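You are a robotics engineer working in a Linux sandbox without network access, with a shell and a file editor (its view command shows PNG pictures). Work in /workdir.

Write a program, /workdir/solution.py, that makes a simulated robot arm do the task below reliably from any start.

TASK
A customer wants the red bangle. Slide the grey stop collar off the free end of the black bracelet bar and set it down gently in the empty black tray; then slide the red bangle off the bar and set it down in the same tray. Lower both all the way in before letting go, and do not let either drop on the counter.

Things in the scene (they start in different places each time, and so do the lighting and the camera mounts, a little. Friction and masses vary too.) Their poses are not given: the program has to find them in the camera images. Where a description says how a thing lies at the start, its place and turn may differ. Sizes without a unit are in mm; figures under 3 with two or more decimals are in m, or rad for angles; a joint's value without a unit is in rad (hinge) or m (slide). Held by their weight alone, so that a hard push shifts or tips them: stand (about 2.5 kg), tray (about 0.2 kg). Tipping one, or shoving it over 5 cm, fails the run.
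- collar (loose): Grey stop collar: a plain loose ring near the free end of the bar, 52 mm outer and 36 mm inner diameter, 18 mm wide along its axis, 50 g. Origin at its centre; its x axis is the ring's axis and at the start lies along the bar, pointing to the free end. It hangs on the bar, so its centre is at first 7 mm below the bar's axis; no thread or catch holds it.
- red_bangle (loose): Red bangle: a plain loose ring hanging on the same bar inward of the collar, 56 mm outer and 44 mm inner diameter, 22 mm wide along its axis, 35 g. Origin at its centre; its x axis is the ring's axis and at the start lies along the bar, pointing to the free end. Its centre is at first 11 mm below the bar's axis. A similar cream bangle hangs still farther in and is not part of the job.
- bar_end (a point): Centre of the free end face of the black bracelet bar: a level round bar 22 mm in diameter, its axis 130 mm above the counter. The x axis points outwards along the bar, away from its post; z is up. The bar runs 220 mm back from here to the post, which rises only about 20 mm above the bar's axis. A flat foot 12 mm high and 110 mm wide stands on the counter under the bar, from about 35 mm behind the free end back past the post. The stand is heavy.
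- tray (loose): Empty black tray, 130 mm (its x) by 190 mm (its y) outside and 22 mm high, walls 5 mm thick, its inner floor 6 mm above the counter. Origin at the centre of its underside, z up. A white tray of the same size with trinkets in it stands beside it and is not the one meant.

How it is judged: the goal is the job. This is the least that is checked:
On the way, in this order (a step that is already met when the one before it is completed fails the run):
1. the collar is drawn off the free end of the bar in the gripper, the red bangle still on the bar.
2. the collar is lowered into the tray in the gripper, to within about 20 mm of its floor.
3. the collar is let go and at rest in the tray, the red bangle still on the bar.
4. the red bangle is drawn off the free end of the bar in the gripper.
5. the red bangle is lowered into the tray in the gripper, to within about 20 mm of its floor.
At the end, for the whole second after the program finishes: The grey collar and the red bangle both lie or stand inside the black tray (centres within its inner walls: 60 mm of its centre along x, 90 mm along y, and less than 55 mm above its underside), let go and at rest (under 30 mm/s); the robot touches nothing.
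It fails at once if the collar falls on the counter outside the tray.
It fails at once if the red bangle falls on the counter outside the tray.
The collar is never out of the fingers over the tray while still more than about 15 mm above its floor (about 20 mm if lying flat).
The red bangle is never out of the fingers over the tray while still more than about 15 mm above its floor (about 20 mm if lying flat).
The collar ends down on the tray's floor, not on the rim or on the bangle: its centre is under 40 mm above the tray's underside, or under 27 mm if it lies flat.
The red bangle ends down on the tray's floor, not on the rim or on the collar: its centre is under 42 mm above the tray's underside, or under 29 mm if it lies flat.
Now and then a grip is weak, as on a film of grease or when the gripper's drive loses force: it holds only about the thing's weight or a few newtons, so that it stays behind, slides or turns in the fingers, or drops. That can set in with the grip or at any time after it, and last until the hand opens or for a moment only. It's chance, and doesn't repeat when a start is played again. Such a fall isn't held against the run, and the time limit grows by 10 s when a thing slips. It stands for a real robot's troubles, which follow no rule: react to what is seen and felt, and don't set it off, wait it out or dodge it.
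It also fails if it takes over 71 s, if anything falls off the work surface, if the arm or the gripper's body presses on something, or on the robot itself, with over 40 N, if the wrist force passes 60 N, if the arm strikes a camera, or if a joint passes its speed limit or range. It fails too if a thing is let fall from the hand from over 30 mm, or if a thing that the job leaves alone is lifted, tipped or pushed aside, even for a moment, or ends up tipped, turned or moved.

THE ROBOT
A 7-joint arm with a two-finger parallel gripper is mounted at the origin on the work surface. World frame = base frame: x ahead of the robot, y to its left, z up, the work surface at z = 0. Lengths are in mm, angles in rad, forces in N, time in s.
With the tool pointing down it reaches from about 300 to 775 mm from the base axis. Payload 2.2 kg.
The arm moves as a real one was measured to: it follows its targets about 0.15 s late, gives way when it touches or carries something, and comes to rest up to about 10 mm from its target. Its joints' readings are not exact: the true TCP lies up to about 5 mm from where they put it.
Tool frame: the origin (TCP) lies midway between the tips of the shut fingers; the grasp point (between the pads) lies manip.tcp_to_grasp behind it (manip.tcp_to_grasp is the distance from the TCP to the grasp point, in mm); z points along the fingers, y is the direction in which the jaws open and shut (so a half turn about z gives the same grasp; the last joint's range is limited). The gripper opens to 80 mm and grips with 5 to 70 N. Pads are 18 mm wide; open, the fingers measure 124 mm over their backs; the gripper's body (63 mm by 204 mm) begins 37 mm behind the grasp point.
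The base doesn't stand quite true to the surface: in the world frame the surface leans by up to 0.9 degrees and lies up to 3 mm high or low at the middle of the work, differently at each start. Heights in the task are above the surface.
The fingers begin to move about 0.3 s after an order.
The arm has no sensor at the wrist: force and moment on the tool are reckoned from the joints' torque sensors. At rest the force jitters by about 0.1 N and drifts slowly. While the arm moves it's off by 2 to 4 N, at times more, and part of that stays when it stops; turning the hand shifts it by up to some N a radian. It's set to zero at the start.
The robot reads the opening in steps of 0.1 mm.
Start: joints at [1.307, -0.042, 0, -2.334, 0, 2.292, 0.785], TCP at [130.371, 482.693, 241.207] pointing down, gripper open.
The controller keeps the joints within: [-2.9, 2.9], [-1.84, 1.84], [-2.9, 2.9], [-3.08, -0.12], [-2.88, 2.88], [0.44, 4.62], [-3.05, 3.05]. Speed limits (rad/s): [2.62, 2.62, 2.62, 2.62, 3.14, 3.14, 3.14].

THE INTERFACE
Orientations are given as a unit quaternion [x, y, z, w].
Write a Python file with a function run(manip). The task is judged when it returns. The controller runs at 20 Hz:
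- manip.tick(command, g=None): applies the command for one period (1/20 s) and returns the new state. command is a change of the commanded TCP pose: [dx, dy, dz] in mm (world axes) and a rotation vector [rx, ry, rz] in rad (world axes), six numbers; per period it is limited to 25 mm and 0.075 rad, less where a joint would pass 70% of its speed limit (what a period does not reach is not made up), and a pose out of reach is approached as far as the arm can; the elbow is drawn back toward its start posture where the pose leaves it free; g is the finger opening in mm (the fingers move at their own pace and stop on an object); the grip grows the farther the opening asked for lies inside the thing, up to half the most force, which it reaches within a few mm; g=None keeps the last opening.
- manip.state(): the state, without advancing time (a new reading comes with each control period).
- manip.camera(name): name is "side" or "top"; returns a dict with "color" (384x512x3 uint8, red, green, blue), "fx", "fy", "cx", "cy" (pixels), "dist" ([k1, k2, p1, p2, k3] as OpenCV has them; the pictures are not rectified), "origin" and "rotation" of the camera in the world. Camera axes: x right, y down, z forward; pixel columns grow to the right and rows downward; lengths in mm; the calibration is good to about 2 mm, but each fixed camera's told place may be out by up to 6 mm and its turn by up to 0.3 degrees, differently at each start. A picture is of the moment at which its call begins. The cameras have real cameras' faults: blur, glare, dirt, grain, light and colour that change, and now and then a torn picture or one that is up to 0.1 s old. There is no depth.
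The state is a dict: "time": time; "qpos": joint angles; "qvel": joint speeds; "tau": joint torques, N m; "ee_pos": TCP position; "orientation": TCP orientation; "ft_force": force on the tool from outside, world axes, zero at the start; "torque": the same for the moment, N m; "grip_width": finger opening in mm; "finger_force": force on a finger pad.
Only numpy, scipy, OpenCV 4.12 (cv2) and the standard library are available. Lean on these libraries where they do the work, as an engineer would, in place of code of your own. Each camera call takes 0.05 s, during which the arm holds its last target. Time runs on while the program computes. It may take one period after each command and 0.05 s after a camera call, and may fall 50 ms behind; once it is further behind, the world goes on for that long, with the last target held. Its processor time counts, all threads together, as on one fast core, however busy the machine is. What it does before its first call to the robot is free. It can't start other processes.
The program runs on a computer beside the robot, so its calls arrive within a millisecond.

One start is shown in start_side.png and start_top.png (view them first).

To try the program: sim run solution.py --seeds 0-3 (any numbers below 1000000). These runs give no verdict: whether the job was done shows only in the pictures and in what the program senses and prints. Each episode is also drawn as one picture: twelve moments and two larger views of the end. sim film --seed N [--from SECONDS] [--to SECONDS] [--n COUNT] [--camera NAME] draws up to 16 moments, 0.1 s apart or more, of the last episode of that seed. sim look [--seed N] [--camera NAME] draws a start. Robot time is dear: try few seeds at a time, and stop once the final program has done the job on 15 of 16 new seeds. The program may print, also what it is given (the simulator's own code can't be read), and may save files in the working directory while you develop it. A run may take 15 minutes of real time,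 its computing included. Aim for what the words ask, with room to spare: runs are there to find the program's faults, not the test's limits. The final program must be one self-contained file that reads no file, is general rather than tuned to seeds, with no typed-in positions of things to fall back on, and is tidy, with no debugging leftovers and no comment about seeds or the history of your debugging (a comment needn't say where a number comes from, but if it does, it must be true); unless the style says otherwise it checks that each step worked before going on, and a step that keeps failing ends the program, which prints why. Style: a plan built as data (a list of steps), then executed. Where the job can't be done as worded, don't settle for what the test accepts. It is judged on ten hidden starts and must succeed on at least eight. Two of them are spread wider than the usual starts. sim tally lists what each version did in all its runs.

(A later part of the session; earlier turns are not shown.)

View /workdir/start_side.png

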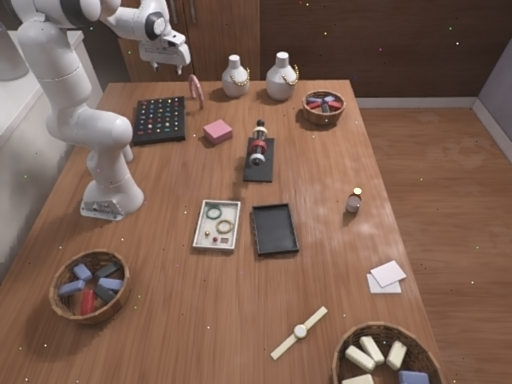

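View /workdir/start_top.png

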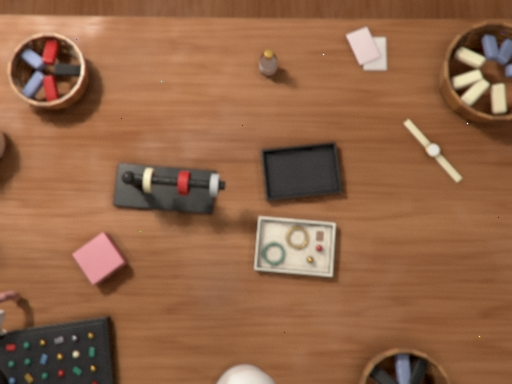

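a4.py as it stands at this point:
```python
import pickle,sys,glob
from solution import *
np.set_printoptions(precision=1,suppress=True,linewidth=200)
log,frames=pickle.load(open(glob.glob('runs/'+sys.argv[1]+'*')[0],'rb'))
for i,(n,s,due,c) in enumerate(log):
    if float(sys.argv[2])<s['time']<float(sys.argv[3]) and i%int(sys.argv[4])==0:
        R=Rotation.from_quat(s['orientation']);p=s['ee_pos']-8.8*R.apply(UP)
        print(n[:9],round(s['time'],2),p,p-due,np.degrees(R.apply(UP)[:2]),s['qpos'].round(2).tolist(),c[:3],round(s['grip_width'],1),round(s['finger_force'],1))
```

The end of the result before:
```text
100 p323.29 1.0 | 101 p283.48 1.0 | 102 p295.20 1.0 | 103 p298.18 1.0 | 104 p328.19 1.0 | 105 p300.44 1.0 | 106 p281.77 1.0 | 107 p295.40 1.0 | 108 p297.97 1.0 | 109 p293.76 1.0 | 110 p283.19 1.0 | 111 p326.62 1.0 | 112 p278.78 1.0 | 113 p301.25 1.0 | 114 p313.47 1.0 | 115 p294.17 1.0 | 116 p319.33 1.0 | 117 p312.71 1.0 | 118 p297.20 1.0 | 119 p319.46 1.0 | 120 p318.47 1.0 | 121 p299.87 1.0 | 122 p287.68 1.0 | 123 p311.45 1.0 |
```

```bash
cd /workdir; rm -f runs/*; cat solution.py devhead.py > dev.py; sim run dev.py --seeds 100,112,114,115,116,120 | grep -vE 'survey|release|review'
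```

```text
seed 100: ran (43.65 s, 1.3 s of it while the program computed)
  peaks (forces smoothed over 0.04 s; joint_speed as a share of its limit): {'wrist_N': 7.44, 'joint_speed': 0.32}
  printed:
      1.2 +1.1 locate collar    bar flat=False c[526.3 -29.7 123. ] tray[-85.7 159.3] bar[-18.2   0.3] yaw-109
      5.1 +3.9 approach collar  off[1.8 8.4 0. ] yaw71 tilt0 w52.0
      7.0 +1.9 descend collar   maxE[4.7 1.5 4.4] dF[3.3 3.1 2.3] err[ 0.5  0.  -1.9] w80.1 f0
      7.8 +0.8 grip collar      maxE[1.  0.8 2. ] dF[0.7 0.7 1.3] err[ 1.   0.8 -2. ] w51.8 f35
     10.1 +2.2 take collar      maxE[3.6 3.4 2.6] dF[2.2 3.3 1.9]
     11.7 +1.6 carry collar     maxE[3.8 1.6 4.7] dF[3.5 2.5 2. ]
     15.0 +3.3 lower collar     maxE[ 5.   2.9 21.6] dF[3.3 2.4 8.1] spot[  0. -40.] err[-0.3 -0.1 -3.5] w51.8
     21.3 +5.3 locate collar    tray flat=False c[ 609.2 -228.9   32. ] tray[ -2.8 -39.9] bar[144.1 142.5] yaw89
     21.3 +5.3 locate collar    tray flat=False c[ 609.2 -228.9   32. ] tray[ -2.8 -39.9] bar[144.1 142.5] yaw89
     21.5 +0.2 locate red bangl bar flat=False c[550.4  44.8 119. ] tray[-61.6 233.8] bar[-96.5  -0.7] yaw-109
     24.8 +3.3 approach red ban off[2.3 8.4 0. ] yaw71 tilt0 w56.0
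     26.6 +1.8 descend red bang maxE[2.6 1.8 4.9] dF[2.6 2.4 1.6] err[-0.2 -0.1 -1.6] w80.1 f0
     27.4 +0.8 grip red bangle  maxE[1.7 0.1 1.2] dF[0.8 1.4 1.9] err[ 1.7  0.  -0.4] w56.2 f35
     30.8 +3.4 take red bangle  maxE[4.3 1.9 1.1] dF[2.4 2.7 3.6]
     32.1 +1.3 carry red bangle maxE[4.3 1.6 6. ] dF[4.1 1.9 3.2]
     36.1 +4.0 lower red bangle maxE[ 5.7  2.4 19.5] dF[2.7 2.8 5.6] spot[ 0. 40.] err[ 0.8 -1.1 -1.4] w56.2
     42.1 +5.2 locate red bangl tray flat=False c[ 610.7 -146.1   34. ] tray[-1.3 42.9] bar[ 65.1 117.5] yaw88
     42.1 +5.2 locate red bangl tray flat=False c[ 610.7 -146.1   34. ] tray[-1.3 42.9] bar[ 65.1 117.5] yaw88
     42.3 +0.2 locate collar    tray flat=False c[ 609.1 -229.    32. ] tray[ -2.9 -40. ] bar[144.2 142.4] yaw89
     42.3 +0.2 locate collar    tray flat=False c[ 609.1 -229.    32. ] tray[ -2.9 -40. ] bar[144.2 142.4] yaw89
     42.3 +0.2 locate collar    
    42.3 s: the collar and the red bangle are in the black tray.
    id 323.29_8537
seed 112: ran (54.98 s, 0.82 s of it while the program computed)
  peaks (forces smoothed over 0.04 s; joint_speed as a share of its limit): {'wrist_N': 6.63, 'joint_speed': 0.36}
  printed:
      0.8 +0.6 locate collar    bar flat=False c[538.8 211.  123. ] tray[ 55.6 454. ] bar[-43.1   0.2] yaw-109
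      3.9 +3.1 approach collar  off[ 2.2 -4.3  0. ] yaw71 tilt0 w52.0
      5.7 +1.8 descend collar   maxE[1.7 3.5 3.9] dF[3.1 2.3 3.8] err[ 0.4  0.5 -1.5] w80.1 f0
      6.5 +0.8 grip collar      maxE[0.4 1.4 1.6] dF[1.3 0.7 1.5] err[ 0.3  1.4 -1.6] w51.7 f35
      9.1 +2.7 take collar      maxE[3.6 3.2 2.2] dF[3.  3.  2.1]
     12.2 +3.1 carry collar     maxE[2.9 2.4 3.6] dF[2.6 3.1 3.2]
     15.3 +3.1 lower collar     maxE[ 3.7  2.9 17.2] dF[3.3 2.2 8.5] spot[  0. -40.] err[ 0.3 -0.   0.9] w51.7
     21.6 +5.4 locate collar    tray flat=False c[ 527.  -286.1   32. ] tray[  4.8 -40.6] bar[429.9 153.6] yaw92
     21.6 +5.4 locate collar    tray flat=False c[ 527.  -286.1   32. ] tray[  4.8 -40.6] bar[429.9 153.6] yaw92
     21.8 +0.2 locate red bangl bar flat=False c[561.8 278.6 119. ] tray[ 83.9 519.6] bar[-114.5   -0.4] yaw-109
     25.0 +3.2 approach red ban off[-0.3 -6.   0. ] yaw71 tilt0 w56.0
     26.8 +1.8 descend red bang maxE[3.7 2.  3.6] dF[2.6 2.5 3.1] err[ 0.5  0.3 -0.9] w80.1 f0
     27.5 +0.8 grip red bangle  maxE[0.5 0.5 0.9] dF[0.4 1.  0.7] err[ 0.4  0.5 -0.9] w56.2 f35
     27.6 +0.1 take red bangle  maxE[0.4 0.5 0.9] dF[0. 0. 0.]
    27.6 s: 'take red bangle' failed: the grip is weak.
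     32.6 +3.9 locate red bangl bar flat=False c[560.  277.9 119. ] tray[ 82. 519.] bar[-113.2   -1.9] yaw-109
     35.5 +3.0 approach red ban off[ 0.9 -5.5  0. ] yaw71 tilt0 w56.0
     37.3 +1.8 descend red bang maxE[4.6 1.9 3.7] dF[1.8 3.2 3.1] err[ 0.8  0.8 -0.7] w80.1 f0
     38.1 +0.8 grip red bangle  maxE[0.9 1.2 0.6] dF[1.3 1.2 0.5] err[ 0.9  1.  -0.6] w56.0 f35
     41.7 +3.7 take red bangle  maxE[4.2 2.4 0.9] dF[3.  2.7 3.9]
     44.3 +2.6 carry red bangle maxE[2.6 3.1 3.9] dF[3.1 3.2 4.3]
     47.4 +3.1 lower red bangle maxE[ 3.8  2.4 17.3] dF[3.6 3.  8. ] spot[-0. 40.] err[0.3 0.2 0.7] w56.0
     53.4 +5.1 locate red bangl tray flat=False c[ 518.7 -201.9   34. ] tray[ 3.2 43.9] bar[353.2 117.9] yaw91
     53.4 +5.1 locate red bangl tray flat=False c[ 518.7 -201.9   34. ] tray[ 3.2 43.9] bar[353.2 117.9] yaw91
     53.6 +0.2 locate collar    tray flat=False c[ 526.4 -287.5   32. ] tray[  4.1 -42. ] bar[431.4 153.5] yaw92
     53.6 +0.2 locate collar    tray flat=False c[ 526.4 -287.5   32. ] tray[  4.1 -42. ] bar[431.4 153.5] yaw92
     53.6 +0.2 locate collar    
    53.6 s: the collar and the red bangle are in the black tray.
    id 278.78_1799
seed 114: ran (58.36 s, 0.61 s of it while the program computed)
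  peaks (forces smoothed over 0.04 s; joint_speed as a share of its limit): {'wrist_N': 5.79, 'joint_speed': 0.36}
  printed:
      0.6 +0.5 locate collar    bar flat=False c[ 669.2 -113.9  123. ] tray[234.2 234.1] bar[-27.9   0.2] yaw-81
      4.9 +4.3 approach collar  off[4.9 6.4 0. ] yaw99 tilt0 w52.0
      6.8 +1.9 descend collar   maxE[4.1 3.3 3.7] dF[3.  2.2 2.3] err[ 0.3  0.1 -0.3] w80.1 f0
      7.6 +0.8 grip collar      maxE[0.3 0.4 0.5] dF[1.5 1.4 0.8] err[ 0.2  0.1 -0.5] w51.7 f35
      9.9 +2.3 take collar      maxE[3.2 1.9 1.7] dF[3.1 3.1 5. ]
     12.4 +2.5 carry collar     maxE[3.8 3.2 3.7] dF[2.2 3.8 2.9]
     15.6 +3.2 lower collar     maxE[ 2.8  2.9 19.6] dF[2.6 3.1 6.9] spot[  0. -40.] err[ 0.1  0.3 -1.4] w51.7
     22.0 +5.5 locate collar    tray flat=False c[ 438.2 -390.8   32. ] tray[  3.2 -42.8] bar[ 208.  -272.5] yaw83
     22.0 +5.5 locate collar    tray flat=False c[ 438.2 -390.8   32. ] tray[  3.2 -42.8] bar[ 208.  -272.5] yaw83
     22.3 +0.2 locate red bangl bar flat=False c[657.3 -50.3 119. ] tray[222.3 297.7] bar[-92.6  -1.2] yaw-81
     26.1 +3.9 approach red ban off[4.5 6.4 0. ] yaw99 tilt0 w56.0
     27.9 +1.8 descend red bang maxE[3.2 1.3 4.1] dF[1.9 2.  3. ] err[ 0.3  0.4 -0.8] w80.1 f0
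     28.7 +0.8 grip red bangle  maxE[0.6 1.1 0.8] dF[1.8 1.4 0.8] err[ 0.6  1.1 -0.6] w56.2 f35
     29.3 +0.6 take red bangle  maxE[5.2 1.1 0.7] dF[2.  1.6 1.5]
    29.3 s: 'take red bangle' failed: the grip is weak.
     35.0 +4.7 locate red bangl bar flat=False c[657.9 -51.5 119. ] tray[222.9 296.5] bar[-91.4  -0.8] yaw-81
     38.9 +3.9 approach red ban off[4.9 6.4 0. ] yaw99 tilt0 w56.0
     40.7 +1.8 descend red bang maxE[3.8 2.8 3.4] dF[3.8 1.7 3.3] err[ 1.   0.2 -0.5] w80.1 f0
     41.4 +0.8 grip red bangle  maxE[1.1 1.1 0.6] dF[0.4 1.2 1.3] err[ 1.1  1.1 -0.6] w56.2 f35
     44.7 +3.2 take red bangle  maxE[3.6 2.5 1.7] dF[3.4 2.2 3.8]
     46.9 +2.2 carry red bangle maxE[5.  3.7 4.3] dF[2.3 4.3 3.3]
     50.7 +3.8 lower red bangle maxE[ 3.5  2.6 18.7] dF[4.6 3.7 8.1] spot[ 0. 40.] err[ 1.  -0.5 -0.5] w56.2
     56.9 +5.3 locate red bangl tray flat=False c[ 434.9 -310.    34. ] tray[-0.1 38. ] bar[ 127.7 -262.7] yaw84
     56.9 +5.3 locate red bangl tray flat=False c[ 434.9 -310.    34. ] tray[-0.1 38. ] bar[ 127.7 -262.7] yaw84
     57.0 +0.1 locate collar    tray flat=False c[ 438.5 -390.9   32. ] tray[  3.5 -42.9] bar[ 208.1 -272.2] yaw83
     57.0 +0.1 locate collar    tray flat=False c[ 438.5 -390.9   32. ] tray[  3.5 -42.9] bar[ 208.1 -272.2] yaw83
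     57.0 +0.1 locate collar    
    57.0 s: the collar and the red bangle are in the black tray.
    id 313.47_7538
seed 115: ran (45.98 s, 0.88 s of it while the program computed)
  peaks (forces smoothed over 0.04 s; joint_speed as a share of its limit): {'wrist_N': 4.39, 'joint_speed': 0.41}
  printed:
      0.9 +0.7 locate collar    bar flat=False c[578.2 107.3 123. ] tray[-47.8 422.4] bar[-40.9  -1. ] yaw-77
      4.6 +3.7 approach collar  off[ 2.  -0.8  0. ] yaw103 tilt0 w52.0
      6.4 +1.8 descend collar   maxE[6.4 3.4 3.6] dF[2.3 2.6 2.7] err[ 1.   0.5 -1. ] w80.1 f0
      7.2 +0.8 grip collar      maxE[1.  1.3 1.4] dF[1.9 1.4 1.4] err[ 0.8  1.3 -1.4] w51.7 f35
     10.1 +2.9 take collar      maxE[3.6 3.7 2.2] dF[3.5 2.3 3.4]
     13.0 +2.9 carry collar     maxE[3.2 2.6 1.6] dF[3.8 2.5 2.5]
     16.1 +3.1 lower collar     maxE[ 3.3  3.  18.1] dF[2.  2.7 7. ] spot[  0. -40.] err[ 0.5 -0.4  0.1] w51.7
     22.8 +5.8 locate collar    tray flat=False c[ 653.9 -352.9   32. ] tray[  3.7 -41.1] bar[424.6 -30.8] yaw85
     22.8 +5.8 locate collar    tray flat=False c[ 653.9 -352.9   32. ] tray[  3.7 -41.1] bar[424.6 -30.8] yaw85
     23.0 +0.2 locate red bangl bar flat=False c[560.  179.2 119. ] tray[-62.1 495.1] bar[-115.    -2.5] yaw-77
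     26.3 +3.3 approach red ban off[ 2.5 -0.3  0. ] yaw103 tilt0 w56.0
     28.1 +1.8 descend red bang maxE[2.  2.3 4.9] dF[4.2 1.4 3.8] err[ 0.   0.3 -1.3] w80.1 f0
     28.9 +0.8 grip red bangle  maxE[0.6 0.6 1.2] dF[1.4 1.5 1.2] err[ 0.6  0.5 -0.9] w56.2 f35
     32.6 +3.7 take red bangle  maxE[4.9 2.3 2.8] dF[2.8 2.5 2.2]
     35.0 +2.4 carry red bangle maxE[2.4 2.4 1.4] dF[2.7 2.5 3.1]
     38.0 +3.0 lower red bangle maxE[ 3.6  2.5 17.9] dF[2.5 3.9 5.3] spot[-0. 40.] err[ 0.1 -0.1  0.2] w56.2
     44.4 +5.5 locate red bangl tray flat=False c[ 647.  -269.4   34. ] tray[ 1.2 42.6] bar[341.7 -18.7] yaw85
     44.4 +5.5 locate red bangl tray flat=False c[ 647.  -269.4   34. ] tray[ 1.2 42.6] bar[341.7 -18.7] yaw85
     44.6 +0.2 locate collar    tray flat=False c[ 654.  -353.5   32. ] tray[  3.9 -41.8] bar[425.2 -30.8] yaw86
     44.6 +0.2 locate collar    tray flat=False c[ 654.  -353.5   32. ] tray[  3.9 -41.8] bar[425.2 -30.8] yaw86
     44.6 +0.2 locate collar    
    44.6 s: the collar and the red bangle are in the black tray.
    id 294.17_9621
seed 116: ran (44.3 s, 0.65 s of it while the program computed)
  peaks (forces smoothed over 0.04 s; joint_speed as a share of its limit): {'wrist_N': 6.81, 'joint_speed': 0.43}
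  printed:
      0.8 +0.6 locate collar    bar flat=False c[501.   23.2 123. ] tray[ 23.3 300.8] bar[-30.1  -0.2] yaw-72
      4.8 +4.0 approach collar  off[ 3.1 -2.8  0. ] yaw108 tilt0 w52.0
      6.5 +1.8 descend collar   maxE[5.7 2.9 4.2] dF[3.6 2.5 2.4] err[ 0.5 -0.  -1.9] w80.1 f0
      7.3 +0.8 grip collar      maxE[0.6 0.5 2.2] dF[1.1 0.6 1.2] err[ 0.6  0.5 -2.2] w51.7 f35
      9.8 +2.4 take collar      maxE[3.4 3.  2.4] dF[2.  2.7 4.3]
     12.0 +2.2 carry collar     maxE[2.9 2.2 3.6] dF[2.4 4.4 2.1]
     15.4 +3.4 lower collar     maxE[ 3.2  2.8 22. ] dF[2.9 2.4 7.1] spot[  0. -40.] err[-0.4  0.1 -3.8] w51.7
     21.8 +5.4 locate collar    tray flat=False c[ 459.1 -318.1   32. ] tray[ -0.7 -42.2] bar[ 281.  -146.5] yaw79
     21.8 +5.4 locate collar    tray flat=False c[ 459.1 -318.1   32. ] tray[ -0.7 -42.2] bar[ 281.  -146.5] yaw79
     21.9 +0.2 locate red bangl bar flat=False c[474.2 102.  119. ] tray[ -7.6 378.2] bar[-113.4   -1. ] yaw-72
     25.6 +3.7 approach red ban off[ 2.7 -2.3  0. ] yaw108 tilt0 w56.0
     27.4 +1.8 descend red bang maxE[5.6 1.1 4.6] dF[1.5 2.4 4.3] err[ 0.2 -0.1 -2.1] w80.1 f0
     28.1 +0.8 grip red bangle  maxE[1.  0.3 1.9] dF[0.7 1.1 0.5] err[ 1.   0.3 -1.5] w56.2 f35
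     31.8 +3.7 take red bangle  maxE[4.  3.6 2.2] dF[3.8 3.8 3.2]
     33.5 +1.7 carry red bangle maxE[2.5 3.2 3.3] dF[1.5 3.4 2.6]
     36.8 +3.2 lower red bangle maxE[ 3.5  2.6 21.2] dF[2.2 3.3 5. ] spot[-0. 40.] err[-0.7  0.2 -3.1] w56.2
     42.8 +5.1 locate red bangl tray flat=False c[ 460.3 -236.3   34. ] tray[-3.7 39.6] bar[ 203.7 -119.8] yaw79
     42.8 +5.1 locate red bangl tray flat=False c[ 460.3 -236.3   34. ] tray[-3.7 39.6] bar[ 203.7 -119.8] yaw79
     43.0 +0.2 locate collar    tray flat=False c[ 458.6 -317.7   32. ] tray[ -1.2 -41.8] bar[ 280.5 -146.9] yaw79
     43.0 +0.2 locate collar    tray flat=False c[ 458.6 -317.7   32. ] tray[ -1.2 -41.8] bar[ 280.5 -146.9] yaw79
     43.0 +0.2 locate collar    
    43.0 s: the collar and the red bangle are in the black tray.
    id 319.33_1158
seed 120: ran (67.75 s, 0.95 s of it while the program computed)
  peaks (forces smoothed over 0.04 s; joint_speed as a share of its limit): {'wrist_N': 6.28, 'joint_speed': 0.39}
  printed:
      0.9 +0.8 locate collar    bar flat=False c[544.1 -84.9 123. ] tray[ 63.1 143.7] bar[-29.    0.3] yaw-84
      5.0 +4.1 approach collar  off[0.5 5.3 0. ] yaw96 tilt0 w52.0
      6.9 +1.8 descend collar   maxE[4.2 1.1 4.1] dF[2.2 2.2 2.7] err[ 0.3 -0.4 -1.7] w80.1 f0
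      7.7 +0.8 grip collar      maxE[1.  0.4 1.8] dF[1.  0.8 1.3] err[ 1.   0.4 -1.8] w51.8 f35
      7.8 +0.1 take collar      maxE[1.1 0.5 1.8] dF[0. 0. 0.]
    7.8 s: 'take collar' failed: the grip is weak.
     13.4 +4.6 locate collar    bar flat=False c[544.7 -83.7 123. ] tray[ 63.9 144.8] bar[-30.1   1.1] yaw-84
     17.5 +4.1 approach collar  off[0.4 4.9 0. ] yaw96 tilt0 w52.0
     19.3 +1.8 descend collar   maxE[4.7 1.7 4.2] dF[2.2 2.8 2.6] err[ 0.5 -0.1 -1.6] w80.1 f0
     20.1 +0.8 grip collar      maxE[0.8 0.4 1.7] dF[1.5 0.5 1.1] err[ 0.8  0.4 -1.7] w51.7 f35
     22.6 +2.4 take collar      maxE[4.1 3.3 2.3] dF[3.3 2.8 2.8]
     23.9 +1.3 carry collar     maxE[1.8 3.4 2.6] dF[2.4 2.6 1.6]
     27.8 +3.9 lower collar     maxE[ 3.   3.4 18.4] dF[2.  2.1 4.7] spot[ -0. -40.] err[ 1.1 -0.3 -0.3] w51.7
     34.0 +5.3 locate collar    tray flat=False c[ 500.4 -276.3   32. ] tray[  1.3 -42.7] bar[156.3 -64.7] yaw93
     34.0 +5.3 locate collar    tray flat=False c[ 500.4 -276.3   32. ] tray[  1.3 -42.7] bar[156.3 -64.7] yaw93
     34.2 +0.2 locate red bangl bar flat=False c[536.2 -25.4 119. ] tray[ 61.  203.7] bar[-89.   -0.8] yaw-84
     37.9 +3.8 approach red ban off[0.4 4.8 0. ] yaw96 tilt0 w56.0
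     39.7 +1.8 descend red bang maxE[4.5 2.5 4.7] dF[2.4 2.3 4.3] err[ 0.2 -0.3 -1.7] w80.1 f0
     40.5 +0.8 grip red bangle  maxE[1.  0.3 1.6] dF[1.8 0.9 0.9] err[ 1.   0.1 -1.3] w56.2 f26
     40.6 +0.1 take red bangle  maxE[1.  0.2 1.3] dF[0. 0. 0.]
    40.6 s: 'take red bangle' failed: the grip is weak.
     46.0 +4.4 locate red bangl bar flat=False c[534.4 -22.4 119. ] tray[ 59.5 206.8] bar[-92.1  -2.2] yaw-84
     49.9 +3.9 approach red ban off[0.4 5.2 0. ] yaw96 tilt0 w56.0
     51.7 +1.8 descend red bang maxE[4.6 2.1 4.7] dF[3.9 1.9 2.2] err[ 0.2 -0.2 -1.8] w80.1 f0
     52.4 +0.8 grip red bangle  maxE[1.  0.3 1.6] dF[1.9 1.7 1.8] err[ 1.   0.3 -1.3] w56.2 f35
     55.8 +3.4 take red bangle  maxE[5.6 3.6 2.5] dF[2.  3.1 3.4]
     56.7 +1.0 carry red bangle maxE[3.5 3.4 5. ] dF[3.1 2.4 1.4]
     60.3 +3.5 lower red bangle maxE[ 4.7  3.1 18.5] dF[ 3.2  2.9 12.8] spot[ 0. 40.] err[ 4.7 -1.7  2.1] w56.2
     66.2 +5.1 locate red bangl tray flat=False c[ 497.2 -198.1   34. ] tray[ 5.7 35.5] bar[ 78.2 -59. ] yaw93
     66.2 +5.1 locate red bangl tray flat=False c[ 497.2 -198.1   34. ] tray[ 5.7 35.5] bar[ 78.2 -59. ] yaw93
     66.4 +0.2 locate collar    tray flat=False c[ 500.5 -276.5   32. ] tray[  1.4 -42.8] bar[156.5 -64.6] yaw93
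     66.4 +0.2 locate collar    tray flat=False c[ 500.5 -276.5   32. ] tray[  1.4 -42.8] bar[156.5 -64.6] yaw93
     66.4 +0.2 locate collar    
    66.4 s: the collar and the red bangle are in the black tray.
    id 318.47_5820
seed 100 drawn, picture: /workdir/pics/film_45_100.png
seed 112 drawn, picture: /workdir/pics/film_45_112.png
seed 114 drawn, picture: /workdir/pics/film_45_114.png
seed 115 drawn, picture: /workdir/pics/film_45_115.png
seed 116 drawn, picture: /workdir/pics/film_45_116.png
seed 120 drawn, picture: /workdir/pics/film_45_120.png
6 run
```

```bash
cd /workdir; git checkout a4.py 2>/dev/null; sed -i "s/s\['qpos'\].round(2).tolist(),c\[:3\]/s['ft_force']/" a4.py; python3 a4.py 278.78 27.2 28.4 1 | cut -c1-14,60-; echo; python3 a4.py 313.47 29 30 1| cut -c1-14,60-; echo; python3 a4.py 318.47 7.4 8.5 1| cut -c1-14,60-;echo; python3 a4.py 318.47 58 61.3 1
```

View /workdir/pics/film_45_120.png

```text
grip red  27.2.1] [ 1.8 -2.5  0.4] 69.1 0.0
grip red  27.2.1] [ 2.  -2.3  0.3] 64.2 0.0
grip red  27.3.1] [ 1.9 -2.   0.2] 59.3 0.0
grip red  27.3.1] [ 2.  -2.1  0.5] 56.2 35.0
grip red  27.4.1] [ 2.2 -2.1  0.4] 56.2 35.0
grip red  27.4.1] [ 2.1 -1.9  0.3] 56.2 35.0
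grip red  27.5.1] [ 1.9 -1.8  0.3] 56.2 35.0
take red  27.6.1] [ 1.7 -1.8  0.3] 57.0 4.2
take red  27.7.1] [ 1.3 -1.9  0.3] 57.0 3.7
take red  27.7.1] [ 1.2 -1.8  0.5] 57.0 3.7
take red  27.8.1] [ 1.4 -1.9  0.3] 57.0 3.7
take red  27.8.1] [ 1.4 -1.7  0.6] 57.0 3.7
take red  27.91.3 -1.6  0.4] 57.0 3.7
take red  27.9 [ 1.2 -1.7  0.5] 57.0 3.7
take red  28.0 [ 1.2 -1.7  0.6] 57.0 3.7
take red  28.0 [ 1.3 -1.7  0.5] 57.0 3.7
take red  28.1 [ 1.2 -1.9  0.5] 57.0 3.7
take red  28.1 [ 1.4 -1.9  0.5] 57.0 3.7
take red  28.2 [ 1.3 -2.2  0.5] 59.2 0.0
take red  28.2 [ 1.  -2.2  1. ] 63.2 0.0
take red  28.3 [ 0.7 -2.3  0.9] 67.8 0.0
take red  28.3 [ 0.6 -2.3  0.8] 72.7 0.0

take red  29.01] [-2.3  2.7 -0.5] 56.2 35.0
take red  29.02] [-0.7  1.7 -1.8] 56.2 35.0
take red  29.13] [-1.4  2.5 -0.1] 56.2 35.0
take red  29.13] [-0.2  2.1 -0.2] 56.2 35.0
take red  29.23] [-0.3  2.2 -0.6] 56.4 14.7
take red  29.23] [-1.6  1.1 -0.3] 57.0 3.3
take red  29.33] [-1.1  1.3 -0.7] 55.9 35.0
take red  29.4-0.3] [-1.3  1.7 -0.7] 55.9 35.0
take red  29.4-0.3] [-0.7  1.9 -1.3] 55.9 35.0
take red  29.5-0.3] [-0.7  1.2 -1.7] 55.9 35.0
take red  29.53] [-0.4  1.2 -1.7] 55.9 35.0
take red  29.63] [ 0.1  1.  -1.6] 55.9 35.0
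take red  29.6-0.3] [-0.6  1.3 -1.9] 55.9 35.0
take red  29.7-0.2] [-1.   1.3 -1.6] 55.9 35.0
take red  29.7-0.2] [-0.9  1.4 -1.4] 55.9 35.0
take red  29.8-0.2] [-0.9  1.4 -1.9] 55.9 35.0
take red  29.8-0.2] [-0.9  1.4 -1.6] 58.2 0.0
take red  29.9-0.2] [-1.   1.3 -1.9] 62.1 0.0
take red  29.9-0.2] [-1.   1.3 -1.6] 66.8 0.0

grip coll 7.423] [ 0.2 -0.2  0.9] 59.3 0.0
grip coll 7.474] [-0.1 -0.4  0.8] 54.3 0.0
grip coll 7.524] [-0.2 -0.1  1.3] 51.8 35.0
grip coll 7.574] [ 0.1 -0.1  1.6] 51.8 35.0
grip coll 7.625] [ 0.  -0.   1.7] 51.8 35.0
grip coll 7.675] [ 0.1 -0.   1.7] 51.8 35.0
take coll 7.776] [ 0.6 -0.2  1.4] 52.7 3.7
take coll 7.876] [0.5 0.1 1.7] 52.7 3.1
take coll 7.926] [0.3 0.4 1.2] 52.7 3.1
take coll 7.976] [ 0.  -0.6  1. ] 52.7 3.1
take coll 8.026] [-0.8 -0.8  1.4] 52.7 3.1
take coll 8.07[-0.6 -1.3  0.5] 52.7 3.1
take coll 8.12[-0.4 -1.4  0.2] 52.7 3.1
take coll 8.176] [-0.  -1.4  0.7] 52.7 3.1
take coll 8.227] [-0.  -1.8  0.9] 52.7 3.1
take coll 8.277] [ 0.2 -1.4  1. ] 52.7 3.1
take coll 8.327] [-0.1 -1.2  0.9] 52.7 3.1
take coll 8.377] [ 0.2 -1.1  0.5] 54.9 0.0
take coll 8.42[-0.  -0.9 -0.2] 58.9 0.0
take coll 8.47[ 0.  -0.2 -0.1] 63.6 0.0

lower red 58.02 [ 494.9 -190.6   49.8] [ 3.3 -1.6 -2.2] [ 0.1 -0.2] [-0.1 -1.6  1.1] 56.2 35.0
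lower red 58.07 [ 495.  -190.6   50. ] [ 3.4 -1.6 -2. ] [ 0.2 -0.2] [ 0.6 -1.7  1.1] 56.2 35.0
lower red 58.12 [ 495.2 -190.6   50.4] [ 3.6 -1.6 -1.6] [ 0.2 -0.2] [ 0.5 -1.8  0.8] 56.2 35.0
lower red 58.17 [ 495.4 -190.6   50.9] [ 3.8 -1.6 -1.1] [ 0.3 -0.1] [ 1.  -2.3 -0.6] 56.2 35.0
lower red 58.22 [ 495.3 -190.5   51.7] [ 3.7 -1.5 -0.3] [ 0.3 -0.1] [ 0.3 -2.5 -0.4] 56.2 35.0
lower red 58.27 [ 494.9 -190.3   52.4] [ 3.3 -1.4  0.4] [ 0.4 -0.1] [ 0.6 -2.8 -0.7] 56.2 35.0
lower red 58.32 [ 494.3 -190.    53. ] [ 2.7 -1.1  1. ] [ 0.4 -0.1] [ 1.1 -2.3 -0.1] 56.2 35.0
lower red 58.37 [ 493.6 -189.8   53.5] [ 2.  -0.8  1.5] [ 0.4 -0.1] [ 0.5 -1.6  0.8] 56.2 35.0
lower red 58.42 [ 493.  -189.5   53.8] [ 1.4 -0.5  1.8] [ 0.4 -0.1] [ 0.3 -0.3 -0.6] 56.2 35.0
lower red 58.47 [ 492.5 -189.2   53.9] [ 0.9 -0.3  1.9] [ 0.3 -0.1] [ 1.3 -0.5 -1. ] 56.2 35.0
lower red 58.52 [ 492.1 -189.    53.9] [ 0.5 -0.1  1.9] [ 0.3 -0. ] [ 0.6 -0.3 -1. ] 56.2 35.0
lower red 58.57 [ 491.8 -188.8   53.8] [0.2 0.1 1.8] [ 0.3 -0. ] [ 0.7 -0.3 -0.9] 56.2 35.0
lower red 58.62 [ 491.4 -188.6   53.5] [-0.2  0.3  1.5] [ 0.2 -0. ] [ 0.4 -0.4  0.1] 56.2 35.0
lower red 58.67 [ 490.9 -188.4   53.1] [-0.7  0.6  1.1] [0.2 0. ] [-0.8 -0.   0.1] 56.2 35.0
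lower red 58.72 [ 490.5 -188.1   52.8] [-1.1  0.8  0.8] [0.1 0.1] [-0.9 -0.9 -0.4] 56.2 35.0
lower red 58.77 [ 490.3 -188.    52.3] [-1.3  0.9  0.3] [0.1 0.1] [-0.9 -0.7 -0.2] 56.2 35.0
lower red 58.82 [ 490.  -187.9   51.7] [-1.6  1.  -0.3] [0.  0.1] [-0.8 -0.9 -0.6] 56.2 35.0
lower red 58.87 [ 489.6 -187.8   51. ] [-2.   1.1 -1. ] [-0.   0.1] [ 0.1 -1.1  0.4] 56.2 35.0
lower red 58.92 [ 489.2 -187.8   50.2] [-2.4  1.2 -1.8] [-0.1  0.2] [-0.6 -0.7  0.7] 56.2 35.0
lower red 58.97 [ 489.  -187.7   49.4] [-2.6  1.2 -2.6] [-0.2  0.2] [-0.3  0.4  1.7] 56.2 35.0
lower red 59.02 [ 488.9 -187.7   48.6] [-2.7  1.2 -3.4] [-0.2  0.2] [ 0.1 -0.2  1.2] 56.2 35.0
lower red 59.07 [ 489.  -187.8   47.9] [-2.6  1.1 -4.1] [-0.3  0.2] [ 0.1 -0.2  0.1] 56.2 35.0
lower red 59.12 [ 489.3 -187.9   47.2] [-2.3  1.  -4.8] [-0.3  0.2] [-1.2 -0.7 -0.5] 56.2 35.0
lower red 59.17 [ 489.6 -188.1   46.5] [-2.   0.9 -5.5] [-0.3  0.2] [ 0.3 -0.6  0.1] 56.2 35.0
lower red 59.22 [ 490.  -188.2   45.7] [-1.6  0.8 -6.3] [-0.3  0.2] [ 0.  -0.3  0. ] 56.2 35.0
lower red 59.27 [ 490.3 -188.3   44.9] [-1.3  0.6 -7.1] [-0.2  0.2] [-0.2 -1.4 -0.3] 56.2 35.0
lower red 59.32 [ 490.6 -188.4   44. ] [-1.   0.5 -8. ] [-0.2  0.2] [-0.2 -0.8 -1.2] 56.2 35.0
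lower red 59.37 [ 490.9 -188.5   43.2] [-0.7  0.4 -8.8] [-0.2  0.2] [-0.4 -0.7  0.7] 56.2 35.0
lower red 59.42 [ 491.1 -188.6   42.3] [-0.5  0.4 -9.7] [-0.1  0.2] [-0.6 -1.1  1.7] 56.2 35.0
lower red 59.47 [ 491.3 -188.7   41.4] [ -0.3   0.3 -10.6] [-0.1  0.2] [-0.9 -1.2  2. ] 56.2 35.0
lower red 59.52 [ 491.4 -188.7   40.6] [ -0.2   0.2 -11.4] [-0.1  0.1] [-0.9  0.5  0.1] 56.2 35.0
lower red 59.57 [ 491.5 -188.8   39.7] [ -0.1   0.2 -12.3] [-0.1  0.1] [ 0.6 -1.5  0.2] 56.2 35.0
lower red 59.62 [ 491.6 -188.8   38.9] [ -0.    0.2 -13.1] [-0.   0.1] [-0.  -1.7  0.3] 56.2 35.0
lower red 59.67 [ 491.7 -188.8   38.1] [  0.    0.1 -13.9] [-0.   0.1] [-0.1 -1.6  0.6] 56.2 35.0
lower red 59.72 [ 491.7 -188.8   37.4] [  0.1   0.1 -14.6] [0.  0.1] [-0.7 -0.5 -1.3] 56.2 35.0
lower red 59.77 [ 491.7 -188.9   36.6] [  0.1   0.1 -15.4] [0.  0.1] [-2.2 -0.9 -0.8] 56.2 35.0
lower red 59.82 [ 491.7 -188.9   35.8] [  0.1   0.1 -16.2] [0.  0.1] [-1.2 -0.6  0.5] 56.2 35.0
lower red 59.87 [ 491.7 -188.9   35. ] [  0.1   0.1 -17. ] [0.  0.1] [-0.2 -0.7  0.9] 56.2 35.0
lower red 59.92 [ 491.7 -188.9   34.2] [  0.1   0.1 -17.8] [0.  0.1] [-0.6  0.1  0.6] 56.2 35.0
lower red 59.97 [ 491.7 -188.9   33.5] [  0.1   0.1 -18.5] [0.  0.1] [-3.5  0.2 11.6] 56.2 35.0
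lower red 60.02 [ 492.  -189.1   33.6] [  0.4  -0.1 -18.4] [0.1 0. ] [-1.6 -0.5  1.5] 56.2 35.0
lower red 60.07 [ 492.3 -189.2   33.6] [  0.6  -0.2 -18.4] [0.1 0. ] [-1.9 -1.1  0.5] 56.2 35.0
lower red 60.12 [ 493.2 -189.5   34.2] [  1.6  -0.6 -17.8] [ 0.2 -0. ] [-1.  -1.7 -0.4] 56.2 35.0
lower red 60.17 [ 494.6 -190.    35. ] [  3.   -1.1 -17. ] [ 0.4 -0.1] [ 1.1 -1.5 -0.3] 56.2 35.0
lower red 60.22 [ 495.7 -190.4   35.7] [  4.1  -1.5 -16.3] [ 0.5 -0.1] [ 1.1 -1.4  0. ] 56.2 35.0
lower red 60.27 [ 496.3 -190.6   36.1] [  4.7  -1.7 -15.9] [ 0.6 -0.1] [ 0.8 -2.5 -0.6] 56.2 35.0
release r 60.37 [ 496.4 -190.6   36.1] [ 0.1 -0.   0.1] [ 0.6 -0.1] [ 1.4 -2.3 -0.1] 56.2 35.0
release r 60.42 [ 496.4 -190.6   36.1] [ 0.1 -0.   0.1] [ 0.6 -0.1] [ 1.  -2.1  0.1] 56.2 35.0
release r 60.47 [ 496.4 -190.6   36.1] [ 0.1 -0.   0.1] [ 0.6 -0.1] [ 1.1 -2.   0.5] 56.2 35.0
release r 60.52 [ 496.4 -190.6   36.1] [ 0.1 -0.   0.1] [ 0.6 -0.1] [ 1.  -2.1  0.5] 56.2 35.0
release r 60.57 [ 496.4 -190.6   36.1] [ 0.1 -0.   0.1] [ 0.6 -0.1] [ 0.7 -2.2  0.5] 56.2 35.0
release r 60.62 [ 496.4 -190.6   36.1] [ 0.1 -0.   0.1] [ 0.6 -0.1] [ 0.8 -1.9  0.5] 56.2 35.0
release r 60.67 [ 496.4 -190.6   36.1] [0.1 0.  0.1] [ 0.6 -0.1] [ 0.9 -1.8  0.9] 58.3 0.0
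release r 60.72 [ 496.4 -190.6   36.1] [0.1 0.  0.1] [ 0.6 -0.1] [ 0.5 -2.2  0.7] 62.4 0.0
release r 60.77 [ 496.4 -190.6   36.1] [0.1 0.  0.1] [ 0.6 -0.1] [ 0.8 -2.4  0.9] 67.0 0.0
release r 60.82 [ 496.4 -190.6   36.1] [0.1 0.  0.1] [ 0.6 -0.1] [ 0.7 -2.6  0.6] 71.9 0.0
release r 60.87 [ 496.4 -190.6   36.1] [0.1 0.1 0.1] [ 0.6 -0.1] [ 0.2 -2.3  0.1] 76.6 0.0
release r 60.92 [ 496.4 -190.5   36.1] [0.2 0.1 0.1] [ 0.6 -0.1] [ 0.4 -2.4  0.6] 78.8 0.0
release r 60.97 [ 496.4 -190.5   36.1] [0.2 0.1 0.1] [ 0.6 -0.1] [ 0.6 -2.1  0.7] 79.6 0.0
release r 61.02 [ 496.4 -190.5   36.1] [0.2 0.1 0.1] [ 0.6 -0.1] [ 0.3 -2.2  0.6] 79.9 0.0
release r 61.07 [ 496.4 -190.5   36.1] [0.2 0.1 0.1] [ 0.6 -0.1] [ 0.6 -2.3  0.6] 79.9 0.0
release r 61.12 [ 496.4 -190.5   36.1] [0.2 0.1 0.1] [ 0.6 -0. ] [ 0.3 -2.2  0.5] 79.9 0.0
locate re 61.17 [ 496.4 -190.5   36.1] [0. 0. 0.] [ 0.6 -0. ] [ 0.1 -2.1  0.5] 80.1 0.0
locate re 61.22 [ 496.4 -190.5   36.1] [ 0.  0. -0.] [ 0.6 -0. ] [ 0.4 -2.   0.2] 80.1 0.0
locate re 61.27 [ 496.5 -190.5   36.3] [0.1 0.  0.1] [ 0.6 -0. ] [ 0.3 -1.6 -0.1] 80.1 0.0
```

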